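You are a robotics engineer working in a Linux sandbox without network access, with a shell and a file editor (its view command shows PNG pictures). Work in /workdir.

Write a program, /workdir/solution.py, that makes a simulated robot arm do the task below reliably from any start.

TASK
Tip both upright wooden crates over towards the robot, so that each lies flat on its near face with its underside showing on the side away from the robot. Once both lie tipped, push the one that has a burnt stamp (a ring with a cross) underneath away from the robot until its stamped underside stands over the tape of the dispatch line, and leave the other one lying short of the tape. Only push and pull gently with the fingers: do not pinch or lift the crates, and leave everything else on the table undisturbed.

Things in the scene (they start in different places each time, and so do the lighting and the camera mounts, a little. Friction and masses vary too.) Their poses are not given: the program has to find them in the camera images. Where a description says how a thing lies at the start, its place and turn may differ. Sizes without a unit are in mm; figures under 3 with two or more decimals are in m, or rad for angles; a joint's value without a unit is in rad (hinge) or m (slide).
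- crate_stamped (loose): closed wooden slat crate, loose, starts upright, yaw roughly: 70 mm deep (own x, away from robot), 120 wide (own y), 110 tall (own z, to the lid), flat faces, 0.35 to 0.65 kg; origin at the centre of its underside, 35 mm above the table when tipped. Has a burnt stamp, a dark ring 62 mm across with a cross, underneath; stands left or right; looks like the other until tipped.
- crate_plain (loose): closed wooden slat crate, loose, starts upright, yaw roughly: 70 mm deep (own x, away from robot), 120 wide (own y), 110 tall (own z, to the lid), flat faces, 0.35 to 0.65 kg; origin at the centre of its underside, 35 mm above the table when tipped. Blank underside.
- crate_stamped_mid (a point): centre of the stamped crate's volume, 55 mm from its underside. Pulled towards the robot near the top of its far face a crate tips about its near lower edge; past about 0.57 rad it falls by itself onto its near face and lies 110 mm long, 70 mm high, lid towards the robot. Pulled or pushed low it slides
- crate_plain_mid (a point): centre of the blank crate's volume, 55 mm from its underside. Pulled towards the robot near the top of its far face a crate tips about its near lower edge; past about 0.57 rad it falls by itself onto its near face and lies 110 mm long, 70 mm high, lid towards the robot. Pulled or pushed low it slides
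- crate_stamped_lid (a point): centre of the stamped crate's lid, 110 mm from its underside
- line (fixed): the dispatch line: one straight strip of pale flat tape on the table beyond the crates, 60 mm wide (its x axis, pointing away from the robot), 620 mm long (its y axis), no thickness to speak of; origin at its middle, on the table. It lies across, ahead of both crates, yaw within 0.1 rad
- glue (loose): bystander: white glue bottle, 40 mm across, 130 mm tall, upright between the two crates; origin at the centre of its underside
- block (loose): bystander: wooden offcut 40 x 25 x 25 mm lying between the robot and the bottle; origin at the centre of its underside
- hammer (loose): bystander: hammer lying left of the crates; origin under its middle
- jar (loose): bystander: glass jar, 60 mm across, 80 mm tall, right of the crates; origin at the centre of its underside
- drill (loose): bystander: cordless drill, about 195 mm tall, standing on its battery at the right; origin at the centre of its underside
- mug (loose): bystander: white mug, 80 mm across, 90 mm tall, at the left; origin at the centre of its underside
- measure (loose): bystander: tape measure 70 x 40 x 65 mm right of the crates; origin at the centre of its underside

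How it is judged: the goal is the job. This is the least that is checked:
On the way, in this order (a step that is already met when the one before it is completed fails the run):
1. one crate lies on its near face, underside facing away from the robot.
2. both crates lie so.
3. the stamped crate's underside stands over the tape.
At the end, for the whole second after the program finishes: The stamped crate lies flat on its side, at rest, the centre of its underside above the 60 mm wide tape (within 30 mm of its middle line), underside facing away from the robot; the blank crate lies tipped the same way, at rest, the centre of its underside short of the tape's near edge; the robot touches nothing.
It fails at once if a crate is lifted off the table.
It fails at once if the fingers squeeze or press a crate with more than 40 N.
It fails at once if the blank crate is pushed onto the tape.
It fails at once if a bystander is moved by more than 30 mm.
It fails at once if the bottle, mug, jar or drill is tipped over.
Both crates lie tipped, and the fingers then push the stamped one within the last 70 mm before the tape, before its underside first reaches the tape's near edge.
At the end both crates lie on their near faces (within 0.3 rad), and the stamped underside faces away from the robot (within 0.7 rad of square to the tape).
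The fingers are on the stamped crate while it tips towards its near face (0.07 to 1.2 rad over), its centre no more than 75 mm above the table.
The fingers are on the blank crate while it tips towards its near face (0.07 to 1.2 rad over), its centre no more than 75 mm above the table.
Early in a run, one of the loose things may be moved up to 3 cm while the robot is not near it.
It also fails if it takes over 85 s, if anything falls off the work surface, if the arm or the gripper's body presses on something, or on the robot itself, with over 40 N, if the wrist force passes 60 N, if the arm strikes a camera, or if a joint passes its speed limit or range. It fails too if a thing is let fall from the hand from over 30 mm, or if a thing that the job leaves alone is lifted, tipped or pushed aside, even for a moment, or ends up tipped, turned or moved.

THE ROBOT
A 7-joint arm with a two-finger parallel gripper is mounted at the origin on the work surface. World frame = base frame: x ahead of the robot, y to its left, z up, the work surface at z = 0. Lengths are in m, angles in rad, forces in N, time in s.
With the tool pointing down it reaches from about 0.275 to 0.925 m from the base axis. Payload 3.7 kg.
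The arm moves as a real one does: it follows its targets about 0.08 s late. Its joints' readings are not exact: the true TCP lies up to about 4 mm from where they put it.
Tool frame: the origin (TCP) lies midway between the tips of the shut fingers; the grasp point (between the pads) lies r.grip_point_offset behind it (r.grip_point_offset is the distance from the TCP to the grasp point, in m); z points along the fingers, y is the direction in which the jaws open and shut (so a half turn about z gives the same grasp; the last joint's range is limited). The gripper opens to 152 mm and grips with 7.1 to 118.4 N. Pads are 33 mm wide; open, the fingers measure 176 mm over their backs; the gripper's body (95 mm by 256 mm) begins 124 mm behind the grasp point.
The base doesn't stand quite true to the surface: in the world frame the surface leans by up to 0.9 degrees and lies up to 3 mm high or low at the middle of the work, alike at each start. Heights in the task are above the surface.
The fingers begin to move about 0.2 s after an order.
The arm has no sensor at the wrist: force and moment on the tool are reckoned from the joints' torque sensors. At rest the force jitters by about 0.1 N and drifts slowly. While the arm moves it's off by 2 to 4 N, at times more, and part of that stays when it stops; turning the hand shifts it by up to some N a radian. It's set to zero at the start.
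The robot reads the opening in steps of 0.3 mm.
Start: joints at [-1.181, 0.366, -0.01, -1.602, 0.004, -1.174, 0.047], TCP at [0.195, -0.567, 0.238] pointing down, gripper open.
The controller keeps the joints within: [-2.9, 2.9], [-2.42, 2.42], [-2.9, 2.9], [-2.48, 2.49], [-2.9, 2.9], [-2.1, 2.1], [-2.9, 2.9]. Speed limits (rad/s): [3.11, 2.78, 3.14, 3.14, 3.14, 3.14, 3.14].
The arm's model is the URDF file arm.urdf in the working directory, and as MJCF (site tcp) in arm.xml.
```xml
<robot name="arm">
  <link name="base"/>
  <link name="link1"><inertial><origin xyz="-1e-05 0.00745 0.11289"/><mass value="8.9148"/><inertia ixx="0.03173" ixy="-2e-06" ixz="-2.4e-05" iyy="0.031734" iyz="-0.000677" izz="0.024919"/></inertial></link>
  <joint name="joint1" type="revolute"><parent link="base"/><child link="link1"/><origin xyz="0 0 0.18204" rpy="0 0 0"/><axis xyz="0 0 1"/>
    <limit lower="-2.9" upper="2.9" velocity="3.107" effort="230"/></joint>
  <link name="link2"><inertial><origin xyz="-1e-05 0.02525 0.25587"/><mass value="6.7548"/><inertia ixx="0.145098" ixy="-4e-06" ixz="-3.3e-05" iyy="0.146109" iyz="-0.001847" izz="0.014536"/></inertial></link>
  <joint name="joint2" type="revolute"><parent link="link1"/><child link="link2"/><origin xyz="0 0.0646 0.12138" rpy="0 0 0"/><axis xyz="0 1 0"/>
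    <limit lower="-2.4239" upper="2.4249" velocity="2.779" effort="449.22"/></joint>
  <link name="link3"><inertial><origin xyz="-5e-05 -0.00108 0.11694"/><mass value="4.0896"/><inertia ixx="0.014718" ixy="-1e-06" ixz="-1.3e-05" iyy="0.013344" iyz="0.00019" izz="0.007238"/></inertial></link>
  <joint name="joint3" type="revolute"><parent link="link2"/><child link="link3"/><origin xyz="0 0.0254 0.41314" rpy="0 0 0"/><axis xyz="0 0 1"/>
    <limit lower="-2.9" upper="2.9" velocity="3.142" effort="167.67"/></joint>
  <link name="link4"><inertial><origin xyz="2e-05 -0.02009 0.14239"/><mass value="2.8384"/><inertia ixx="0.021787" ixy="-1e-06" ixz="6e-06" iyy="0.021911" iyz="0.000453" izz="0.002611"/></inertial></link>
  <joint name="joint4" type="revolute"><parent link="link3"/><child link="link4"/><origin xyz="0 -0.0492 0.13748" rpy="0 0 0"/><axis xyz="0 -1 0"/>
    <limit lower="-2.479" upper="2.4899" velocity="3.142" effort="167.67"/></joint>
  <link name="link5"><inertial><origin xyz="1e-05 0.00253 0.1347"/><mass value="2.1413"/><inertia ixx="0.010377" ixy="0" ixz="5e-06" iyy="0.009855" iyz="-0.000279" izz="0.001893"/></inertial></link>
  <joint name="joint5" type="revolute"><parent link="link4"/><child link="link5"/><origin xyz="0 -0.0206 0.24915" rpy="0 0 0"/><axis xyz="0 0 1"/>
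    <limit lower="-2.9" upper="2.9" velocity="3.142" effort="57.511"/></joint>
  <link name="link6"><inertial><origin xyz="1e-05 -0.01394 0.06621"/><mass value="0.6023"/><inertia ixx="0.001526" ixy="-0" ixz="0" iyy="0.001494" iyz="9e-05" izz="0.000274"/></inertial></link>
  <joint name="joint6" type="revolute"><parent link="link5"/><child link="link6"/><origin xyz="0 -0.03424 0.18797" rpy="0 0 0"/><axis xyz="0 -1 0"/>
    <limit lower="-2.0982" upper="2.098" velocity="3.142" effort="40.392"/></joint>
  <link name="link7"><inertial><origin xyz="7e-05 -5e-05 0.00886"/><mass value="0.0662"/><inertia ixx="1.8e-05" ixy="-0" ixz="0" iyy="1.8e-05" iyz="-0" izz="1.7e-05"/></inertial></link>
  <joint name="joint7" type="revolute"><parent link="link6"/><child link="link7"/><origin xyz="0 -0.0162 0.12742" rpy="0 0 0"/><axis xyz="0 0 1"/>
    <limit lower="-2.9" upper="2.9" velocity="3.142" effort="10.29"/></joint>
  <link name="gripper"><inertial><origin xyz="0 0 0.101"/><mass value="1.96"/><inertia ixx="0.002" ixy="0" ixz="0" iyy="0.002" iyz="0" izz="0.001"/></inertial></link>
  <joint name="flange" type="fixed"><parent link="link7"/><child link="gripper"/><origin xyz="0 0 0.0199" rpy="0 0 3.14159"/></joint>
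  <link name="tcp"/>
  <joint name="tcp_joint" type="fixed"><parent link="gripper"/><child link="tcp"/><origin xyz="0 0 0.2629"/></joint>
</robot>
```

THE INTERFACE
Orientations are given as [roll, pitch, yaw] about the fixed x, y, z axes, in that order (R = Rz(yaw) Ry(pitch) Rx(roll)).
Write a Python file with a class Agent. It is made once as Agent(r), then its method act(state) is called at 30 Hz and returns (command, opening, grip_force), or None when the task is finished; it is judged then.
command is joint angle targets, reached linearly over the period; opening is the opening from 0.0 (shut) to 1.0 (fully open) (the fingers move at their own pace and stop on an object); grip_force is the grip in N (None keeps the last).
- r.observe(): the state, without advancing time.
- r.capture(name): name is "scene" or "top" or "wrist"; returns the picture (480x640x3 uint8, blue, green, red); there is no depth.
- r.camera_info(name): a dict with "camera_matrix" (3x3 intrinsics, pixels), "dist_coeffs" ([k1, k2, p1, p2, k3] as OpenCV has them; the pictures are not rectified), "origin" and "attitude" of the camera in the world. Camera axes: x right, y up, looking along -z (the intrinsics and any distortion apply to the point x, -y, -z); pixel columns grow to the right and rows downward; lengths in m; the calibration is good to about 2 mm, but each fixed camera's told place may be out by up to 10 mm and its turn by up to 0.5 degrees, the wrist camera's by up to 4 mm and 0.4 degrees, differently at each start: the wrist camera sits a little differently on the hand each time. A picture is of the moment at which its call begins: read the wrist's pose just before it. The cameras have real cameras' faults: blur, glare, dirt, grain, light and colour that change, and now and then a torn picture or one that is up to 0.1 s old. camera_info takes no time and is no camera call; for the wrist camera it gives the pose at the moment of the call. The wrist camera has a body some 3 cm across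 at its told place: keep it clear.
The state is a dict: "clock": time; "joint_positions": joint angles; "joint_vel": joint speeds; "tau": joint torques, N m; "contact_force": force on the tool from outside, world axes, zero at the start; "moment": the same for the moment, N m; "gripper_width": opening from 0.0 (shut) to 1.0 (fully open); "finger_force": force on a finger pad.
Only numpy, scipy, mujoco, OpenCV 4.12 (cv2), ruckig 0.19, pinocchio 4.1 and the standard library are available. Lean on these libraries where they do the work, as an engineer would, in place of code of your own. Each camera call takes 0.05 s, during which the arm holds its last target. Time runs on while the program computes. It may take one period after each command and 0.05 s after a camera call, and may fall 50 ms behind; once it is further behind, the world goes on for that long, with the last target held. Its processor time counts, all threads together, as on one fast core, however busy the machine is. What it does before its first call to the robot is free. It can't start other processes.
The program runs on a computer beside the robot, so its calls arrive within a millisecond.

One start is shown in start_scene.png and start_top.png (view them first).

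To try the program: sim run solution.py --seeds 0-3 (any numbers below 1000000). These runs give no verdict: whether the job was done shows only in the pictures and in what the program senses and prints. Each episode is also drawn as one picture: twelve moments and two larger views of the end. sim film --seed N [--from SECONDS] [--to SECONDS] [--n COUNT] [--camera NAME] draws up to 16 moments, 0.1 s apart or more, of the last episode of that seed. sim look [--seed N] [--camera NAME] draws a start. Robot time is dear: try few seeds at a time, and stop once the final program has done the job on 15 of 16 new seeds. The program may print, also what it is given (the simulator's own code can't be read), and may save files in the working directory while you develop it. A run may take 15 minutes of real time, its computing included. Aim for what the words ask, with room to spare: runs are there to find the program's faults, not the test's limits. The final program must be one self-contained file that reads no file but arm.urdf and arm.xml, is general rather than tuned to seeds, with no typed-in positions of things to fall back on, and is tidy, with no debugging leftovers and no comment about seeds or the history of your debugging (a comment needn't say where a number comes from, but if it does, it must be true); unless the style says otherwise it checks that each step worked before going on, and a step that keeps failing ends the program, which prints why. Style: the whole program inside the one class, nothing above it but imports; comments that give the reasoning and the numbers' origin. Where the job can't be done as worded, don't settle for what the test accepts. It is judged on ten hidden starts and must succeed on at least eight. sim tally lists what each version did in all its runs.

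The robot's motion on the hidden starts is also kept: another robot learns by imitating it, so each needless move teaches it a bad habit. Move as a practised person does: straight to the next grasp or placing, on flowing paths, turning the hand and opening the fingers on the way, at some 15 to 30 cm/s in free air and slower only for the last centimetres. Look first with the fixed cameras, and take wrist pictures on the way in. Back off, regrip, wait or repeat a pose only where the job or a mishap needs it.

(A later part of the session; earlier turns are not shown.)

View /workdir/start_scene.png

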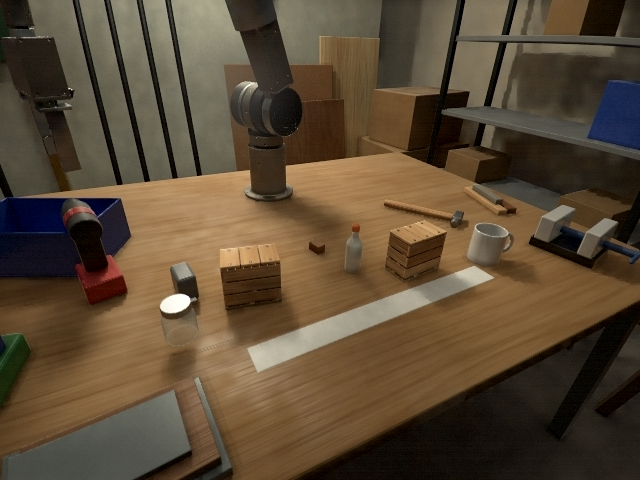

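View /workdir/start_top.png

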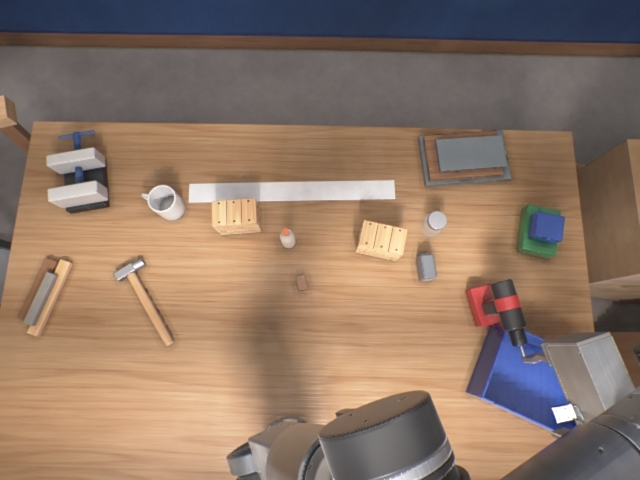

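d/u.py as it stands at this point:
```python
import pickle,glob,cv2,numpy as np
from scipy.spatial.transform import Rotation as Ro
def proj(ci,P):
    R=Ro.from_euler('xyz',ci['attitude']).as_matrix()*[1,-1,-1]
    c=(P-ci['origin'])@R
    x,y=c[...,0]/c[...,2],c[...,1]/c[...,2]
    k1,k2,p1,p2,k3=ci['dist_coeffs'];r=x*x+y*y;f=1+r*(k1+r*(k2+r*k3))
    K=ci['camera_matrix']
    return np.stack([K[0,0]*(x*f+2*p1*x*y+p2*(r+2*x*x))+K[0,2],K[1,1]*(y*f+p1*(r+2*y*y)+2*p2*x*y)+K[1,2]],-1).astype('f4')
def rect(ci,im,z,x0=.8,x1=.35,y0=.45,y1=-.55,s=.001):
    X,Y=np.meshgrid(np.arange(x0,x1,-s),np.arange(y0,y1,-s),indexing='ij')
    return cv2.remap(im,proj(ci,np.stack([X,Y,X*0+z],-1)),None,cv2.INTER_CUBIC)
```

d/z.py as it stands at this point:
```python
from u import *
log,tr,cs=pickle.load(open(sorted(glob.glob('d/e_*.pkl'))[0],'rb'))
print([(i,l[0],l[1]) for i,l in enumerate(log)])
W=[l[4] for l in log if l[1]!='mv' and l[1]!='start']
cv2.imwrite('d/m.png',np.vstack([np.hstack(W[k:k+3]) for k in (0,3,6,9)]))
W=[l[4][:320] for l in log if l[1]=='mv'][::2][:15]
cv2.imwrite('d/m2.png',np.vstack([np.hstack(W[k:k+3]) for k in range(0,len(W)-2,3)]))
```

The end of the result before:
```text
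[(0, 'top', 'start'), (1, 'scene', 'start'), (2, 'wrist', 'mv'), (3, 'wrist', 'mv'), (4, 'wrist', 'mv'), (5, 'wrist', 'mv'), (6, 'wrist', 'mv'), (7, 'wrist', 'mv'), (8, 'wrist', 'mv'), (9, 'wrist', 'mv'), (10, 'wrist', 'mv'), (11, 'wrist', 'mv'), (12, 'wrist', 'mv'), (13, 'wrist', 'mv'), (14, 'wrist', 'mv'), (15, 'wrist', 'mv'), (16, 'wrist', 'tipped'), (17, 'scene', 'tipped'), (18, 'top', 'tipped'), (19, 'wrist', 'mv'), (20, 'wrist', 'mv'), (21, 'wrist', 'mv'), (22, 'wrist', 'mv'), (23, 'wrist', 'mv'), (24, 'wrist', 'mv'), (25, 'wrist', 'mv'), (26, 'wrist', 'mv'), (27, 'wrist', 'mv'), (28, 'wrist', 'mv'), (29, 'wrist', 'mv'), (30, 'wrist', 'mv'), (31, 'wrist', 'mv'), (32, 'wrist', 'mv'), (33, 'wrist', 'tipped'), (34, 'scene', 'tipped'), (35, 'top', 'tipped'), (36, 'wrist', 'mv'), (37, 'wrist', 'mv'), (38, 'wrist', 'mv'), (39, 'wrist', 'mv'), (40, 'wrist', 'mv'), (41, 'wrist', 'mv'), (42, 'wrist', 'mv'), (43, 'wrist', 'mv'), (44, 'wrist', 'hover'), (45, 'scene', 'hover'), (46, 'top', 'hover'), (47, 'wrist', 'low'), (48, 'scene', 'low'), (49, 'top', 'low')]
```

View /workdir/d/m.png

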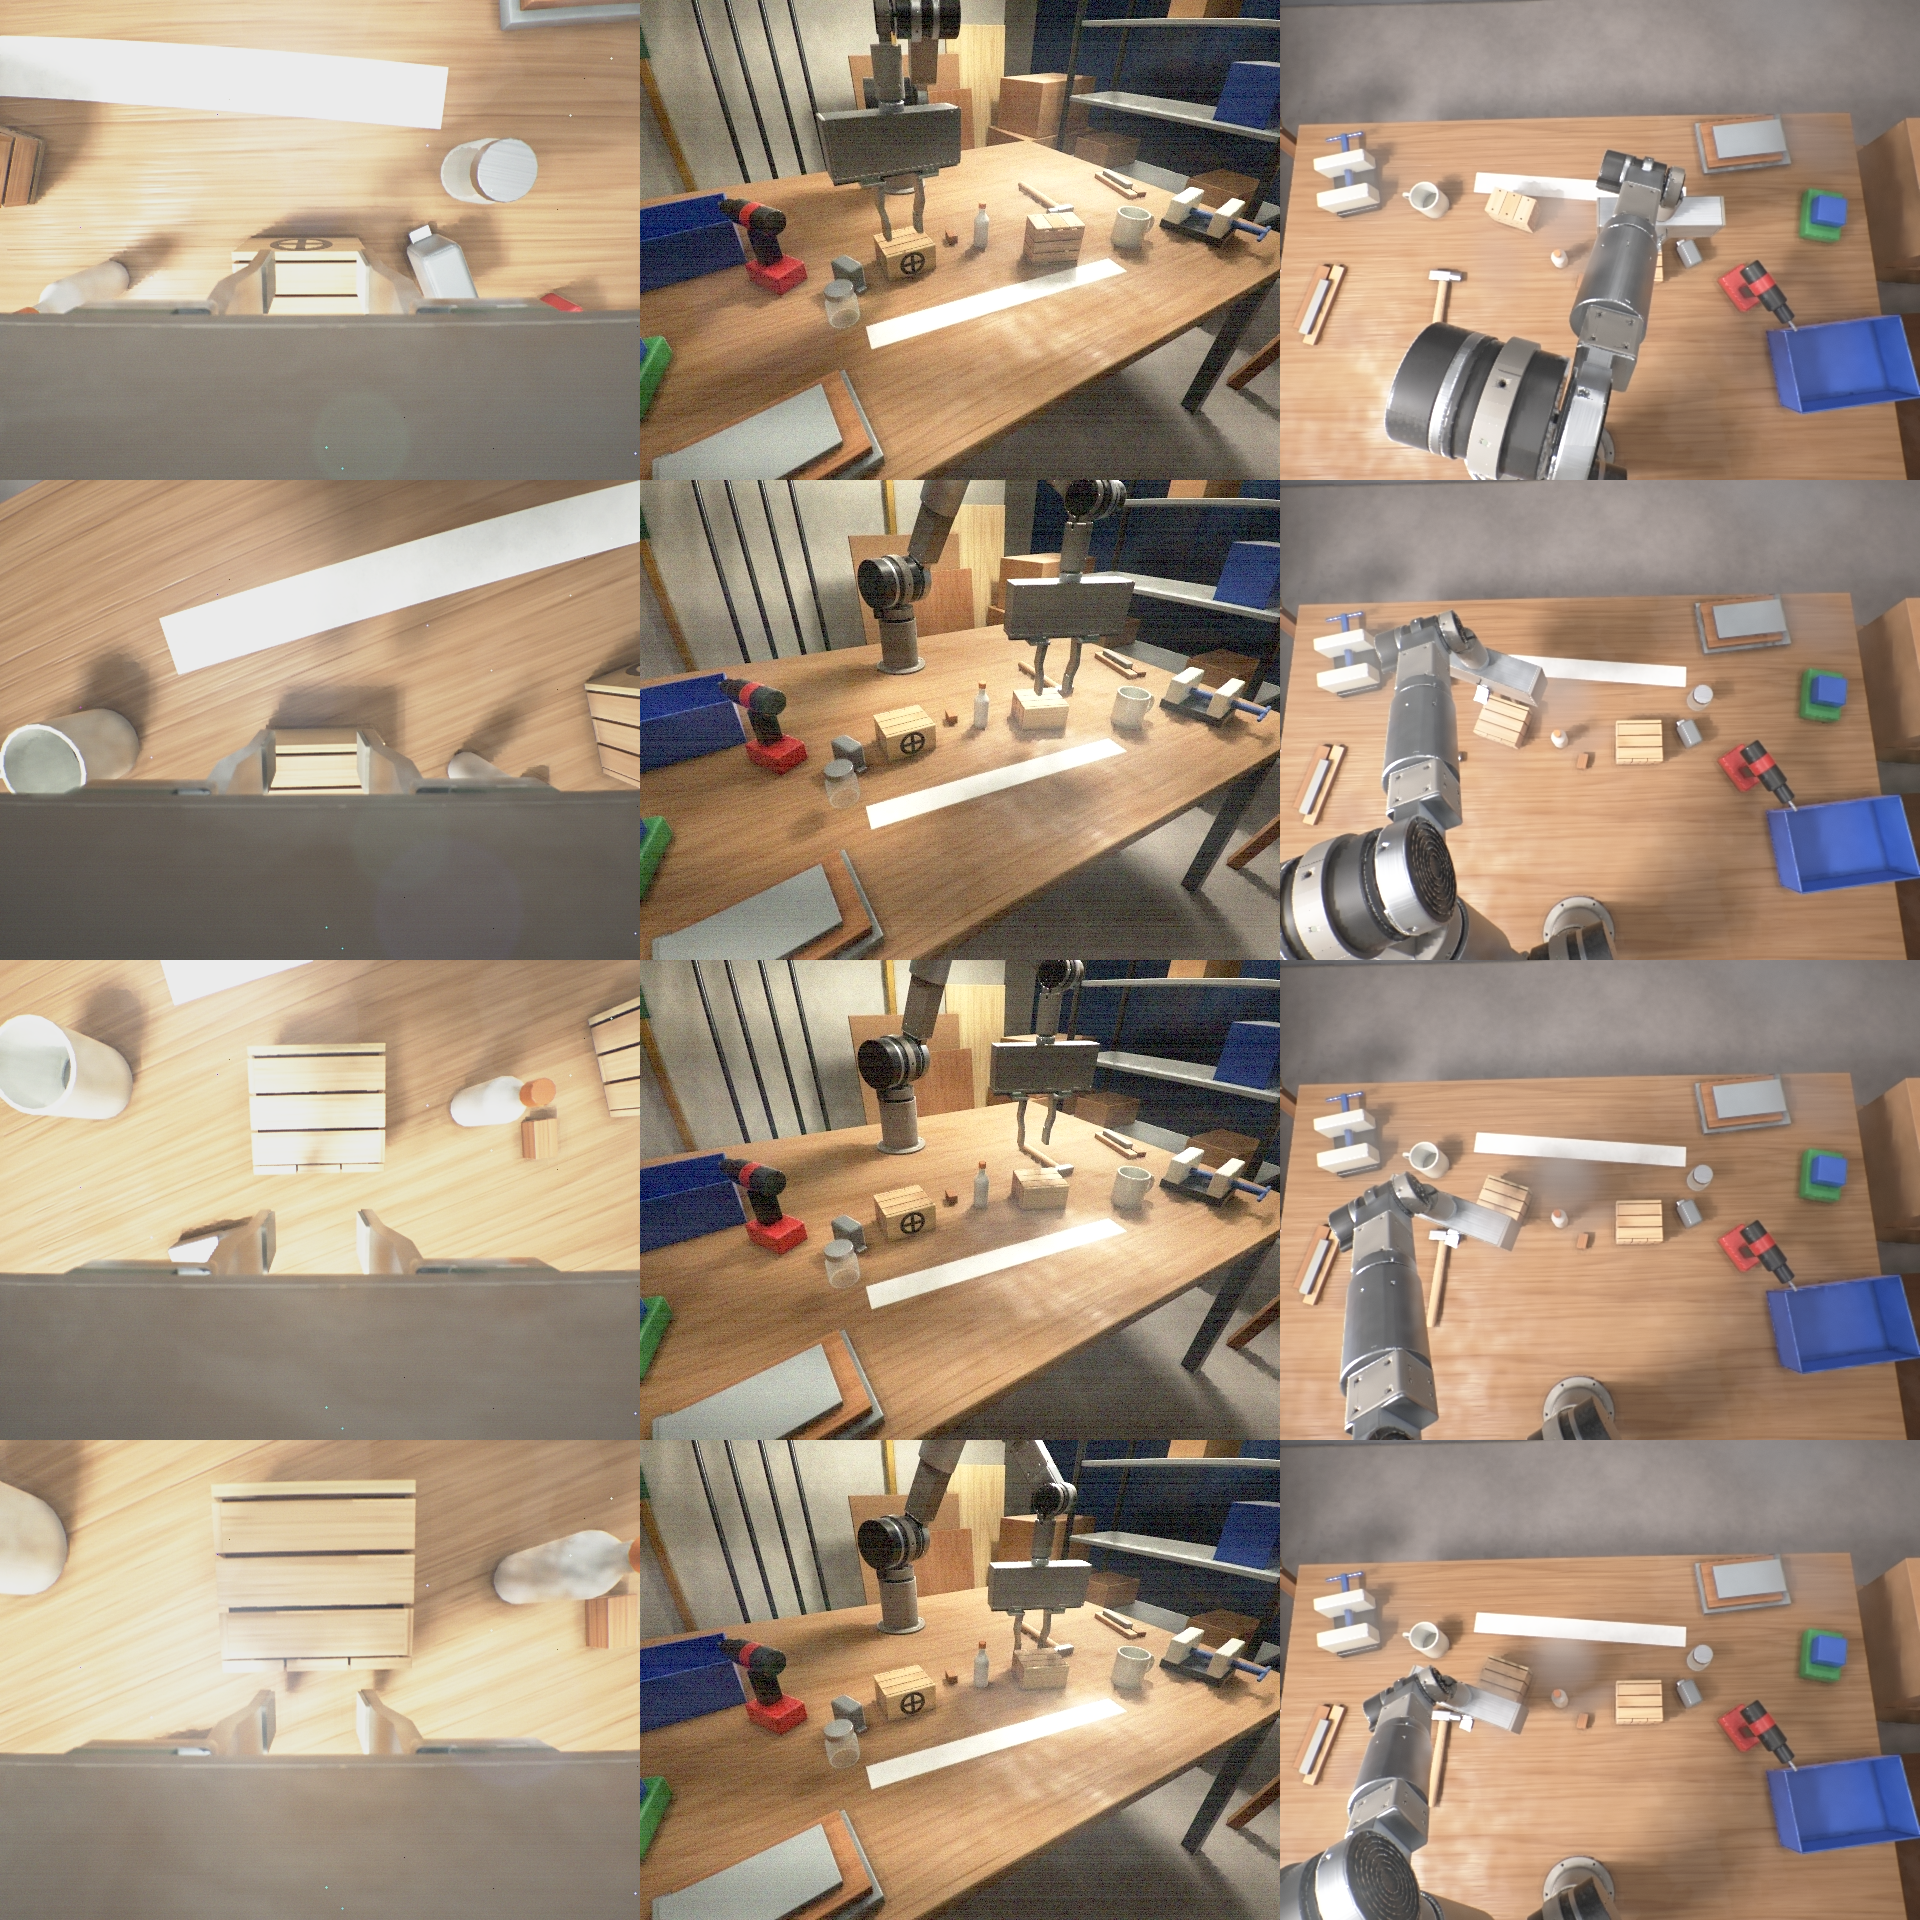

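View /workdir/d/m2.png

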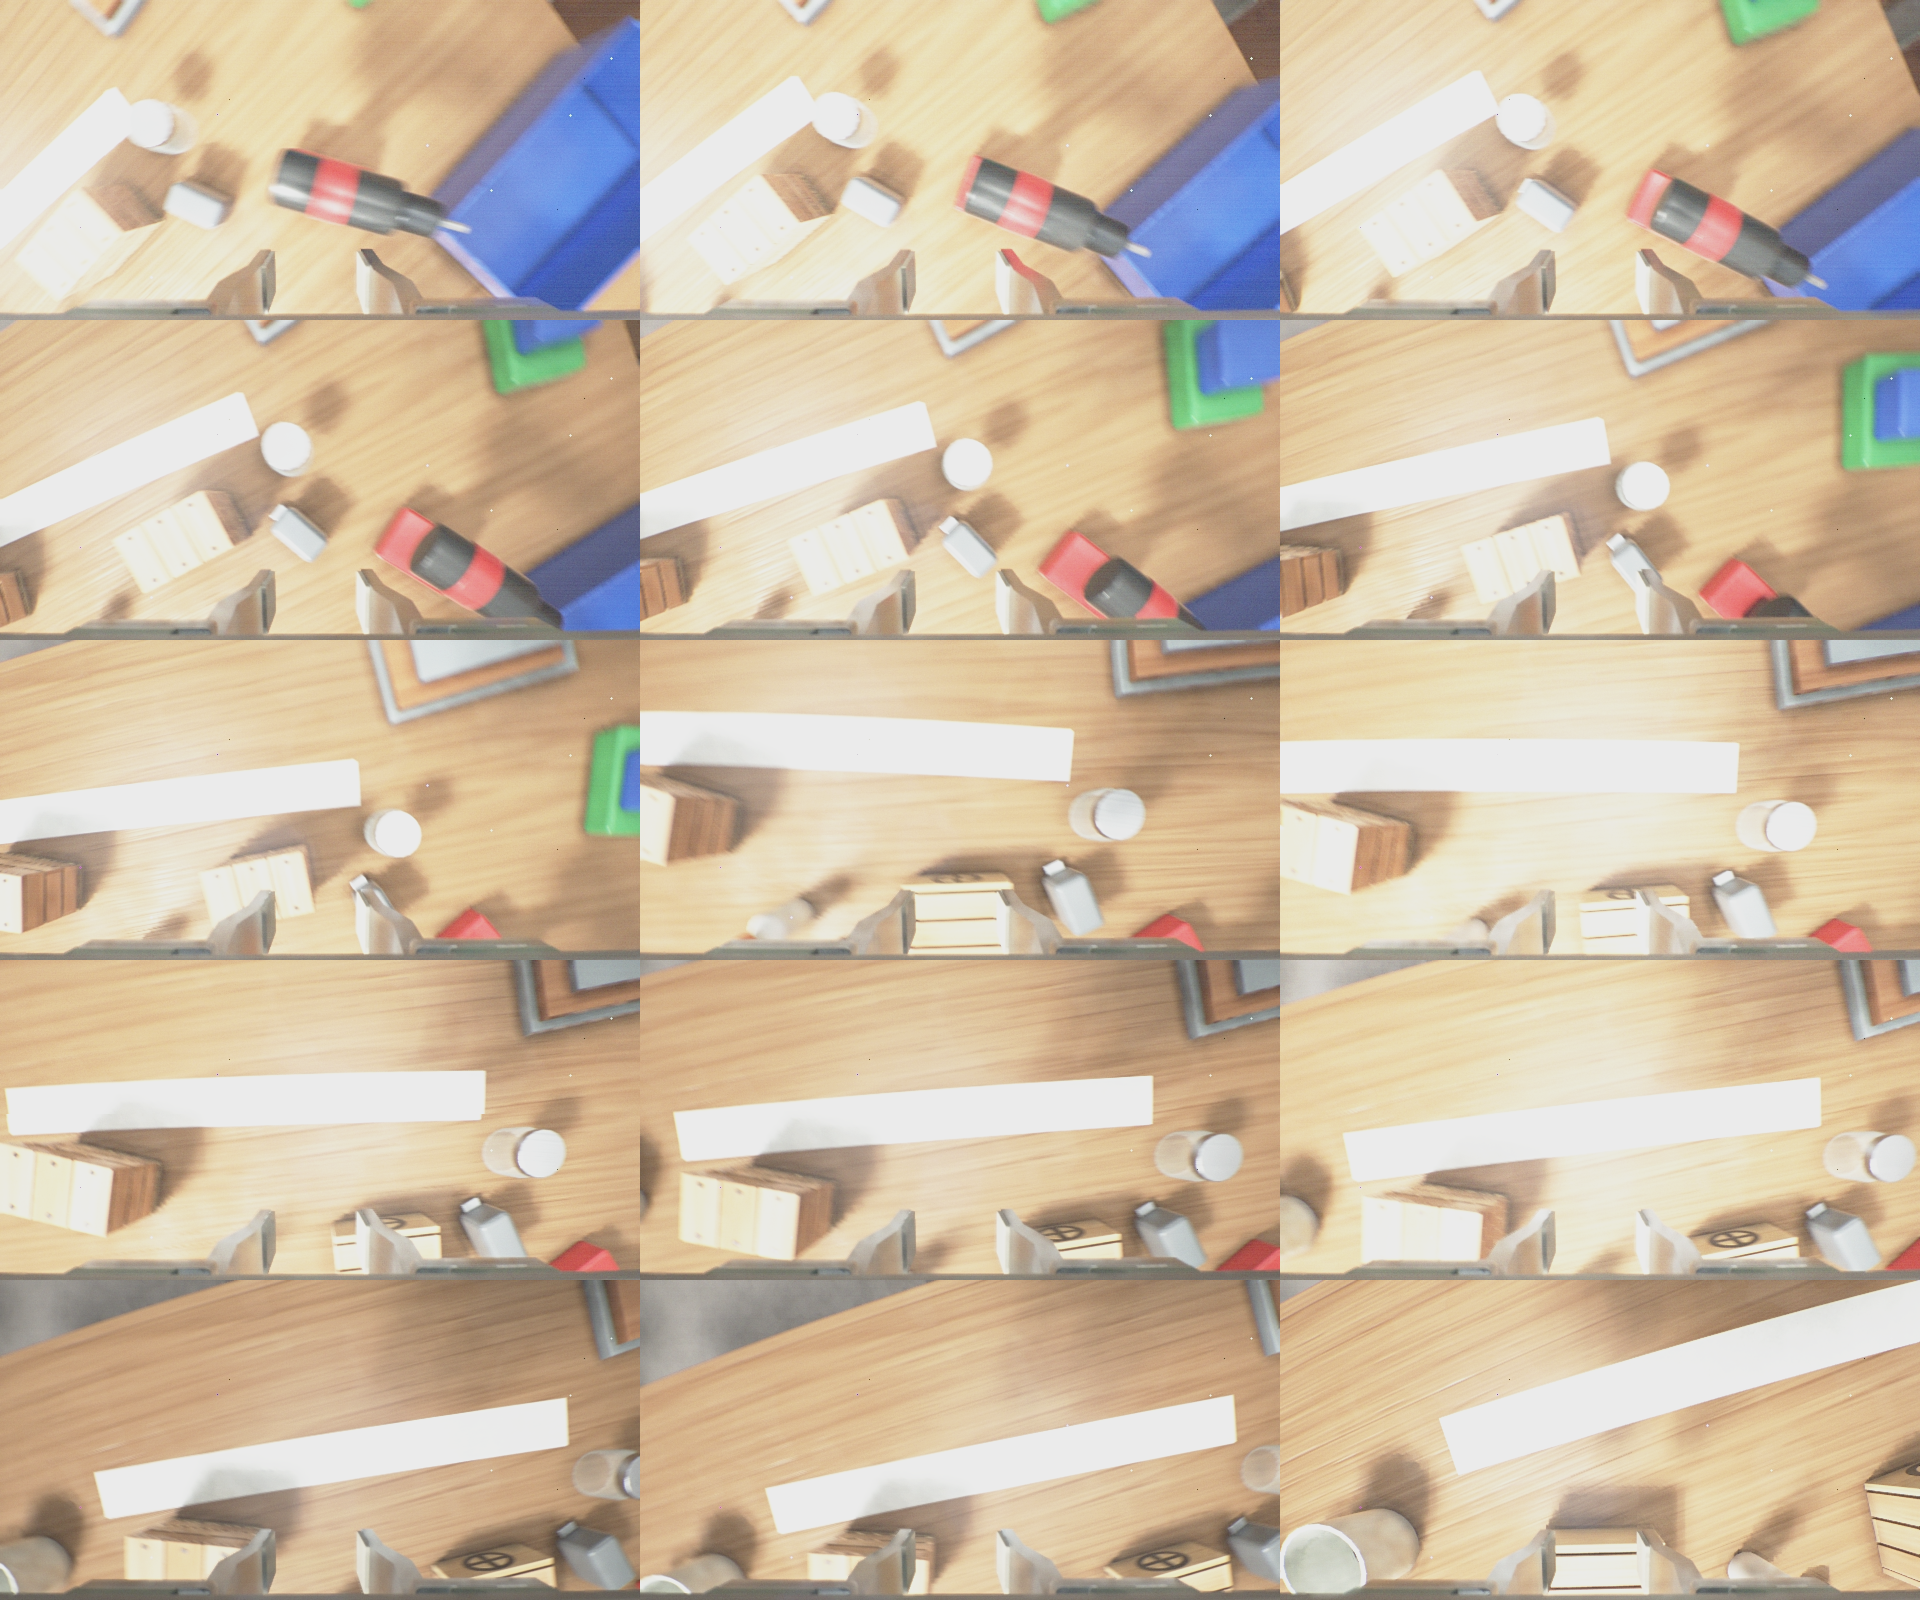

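```bash
cd /workdir; cat > d/z.py <<'E'
from u import *
log,tr,cs=pickle.load(open(sorted(glob.glob('d/e_*.pkl'))[0],'rb'))
def face(l,o,a,b,n=180,s=.0002):
    g=(np.arange(int(n*.001/s))-n*.0005/s)*s
    P=np.array(o)-g[:,None,None]*np.array(a)-g[None,:,None]*np.array(b)
    im=cv2.remap(l[4],proj(l[2],P),None,cv2.INTER_CUBIC)
    for k in range(0,len(g),50): cv2.line(im,(0,k),(15,k),(255,0,0)); cv2.line(im,(k,0),(k,15),(255,0,0))
    return im
c=cs[1];a=np.array([np.cos(c[2]),np.sin(c[2]),0]);b=np.array([-a[1],a[0],0])
A=face(log[47],np.r_[c[0],c[1],.07]-.09*a,a,b)
c=cs[0]
B=face(log[34],[c[0]-.035,c[1],.035],[0,0,1],[0,-1,0])
cv2.imwrite('d/m.png',np.hstack([A,B]))
import mujoco
m=mujoco.MjModel.from_xml_path('arm.xml');d=mujoco.MjData(m)
P=[]
for st,t in tr:
    d.qpos[:]=st['joint_positions'];mujoco.mj_kinematics(m,d);P.append(np.r_[st['clock'],d.site_xpos[0],t[:3],st['contact_force']])
P=np.array(P);np.set_printoptions(precision=3,suppress=True,linewidth=150)
v=np.linalg.norm(np.diff(P[:,1:4],axis=0),axis=1)/np.diff(P[:,0]);print(v[30:70]);print(P[115:200:4])
E
python3 d/z.py
for s in $(seq 8 31); do sim look --seed $s --camera top >/dev/null; done
python3 -c "
import cv2,numpy as np
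I=[cv2.imread(f'pics/look_{i}.png')[130:350,100:580] for i in range(10,34)]
cv2.imwrite('d/m2.png',np.vstack([np.hstack(I[k:k+4]) for k in range(0,24,4)]))"
```

View /workdir/d/m.png

View /workdir/d/m2.png

```text
[0.218 0.218 0.218 0.218 0.219 0.218 0.218 0.218 0.217 0.218 0.217 0.216 0.176 0.112 0.141 0.153 0.115 0.151 0.161 0.118 0.15  0.159 0.114 0.146
 0.159 0.113 0.146 0.159 0.113 0.145 0.159 0.112 0.143 0.16  0.111 0.143 0.16  0.111 0.142 0.16 ]
[[ 4.75   0.659 -0.185  0.143  0.659 -0.186  0.131 -6.669 -3.153 -0.397]
 [ 4.883  0.659 -0.185  0.127  0.659 -0.186  0.115 -6.708 -2.381 -0.117]
 [ 5.017  0.659 -0.185  0.111  0.659 -0.186  0.1   -7.288 -2.303 -0.513]
 [ 5.15   0.659 -0.185  0.096  0.658 -0.186  0.086 -7.456 -3.156  0.058]
 [ 5.283  0.657 -0.185  0.083  0.653 -0.186  0.083 -5.871 -3.046 -1.427]
 [ 5.417  0.649 -0.185  0.078  0.644 -0.186  0.087 -6.183 -2.716 -1.821]
 [ 5.55   0.641 -0.186  0.083  0.636 -0.186  0.092 -4.357 -2.602 -2.466]
 [ 5.683  0.634 -0.186  0.091  0.628 -0.186  0.097 -4.987 -3.431 -2.071]
 [ 5.817  0.627 -0.186  0.098  0.62  -0.186  0.102 -5.177 -1.682 -1.886]
 [ 5.95   0.619 -0.186  0.103  0.612 -0.186  0.106 -4.172 -3.31  -1.894]
 [ 6.083  0.61  -0.186  0.107  0.603 -0.186  0.109 -5.069 -1.207 -2.398]
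 [ 6.217  0.601 -0.186  0.11   0.594 -0.186  0.112 -4.263 -3.228 -1.313]
 [ 6.35   0.592 -0.186  0.112  0.585 -0.186  0.114 -4.908 -1.739 -0.712]
 [ 6.483  0.583 -0.186  0.114  0.576 -0.186  0.115 -5.821 -2.281  0.062]
 [ 6.617  0.574 -0.186  0.115  0.567 -0.186  0.115 -6.384 -1.869 -0.239]
 [ 6.75   0.565 -0.186  0.115  0.558 -0.186  0.115 -6.264 -1.594 -0.602]
 [ 6.883  0.556 -0.186  0.115  0.55  -0.186  0.115 -6.311 -1.276 -0.788]
 [ 7.017  0.549 -0.186  0.115  0.548 -0.186  0.114 -7.349 -2.305 -1.078]
 [ 7.15   0.548 -0.186  0.115  0.548 -0.186  0.114 -6.946 -2.202 -0.698]
 [ 7.283  0.548 -0.186  0.115  0.548 -0.186  0.114 -6.509 -2.061 -0.633]
 [ 7.417  0.548 -0.186  0.115  0.548 -0.186  0.114 -6.704 -2.174 -0.849]
 [ 7.55   0.548 -0.186  0.115  0.548 -0.186  0.114 -6.606 -2.158 -0.688]]
```

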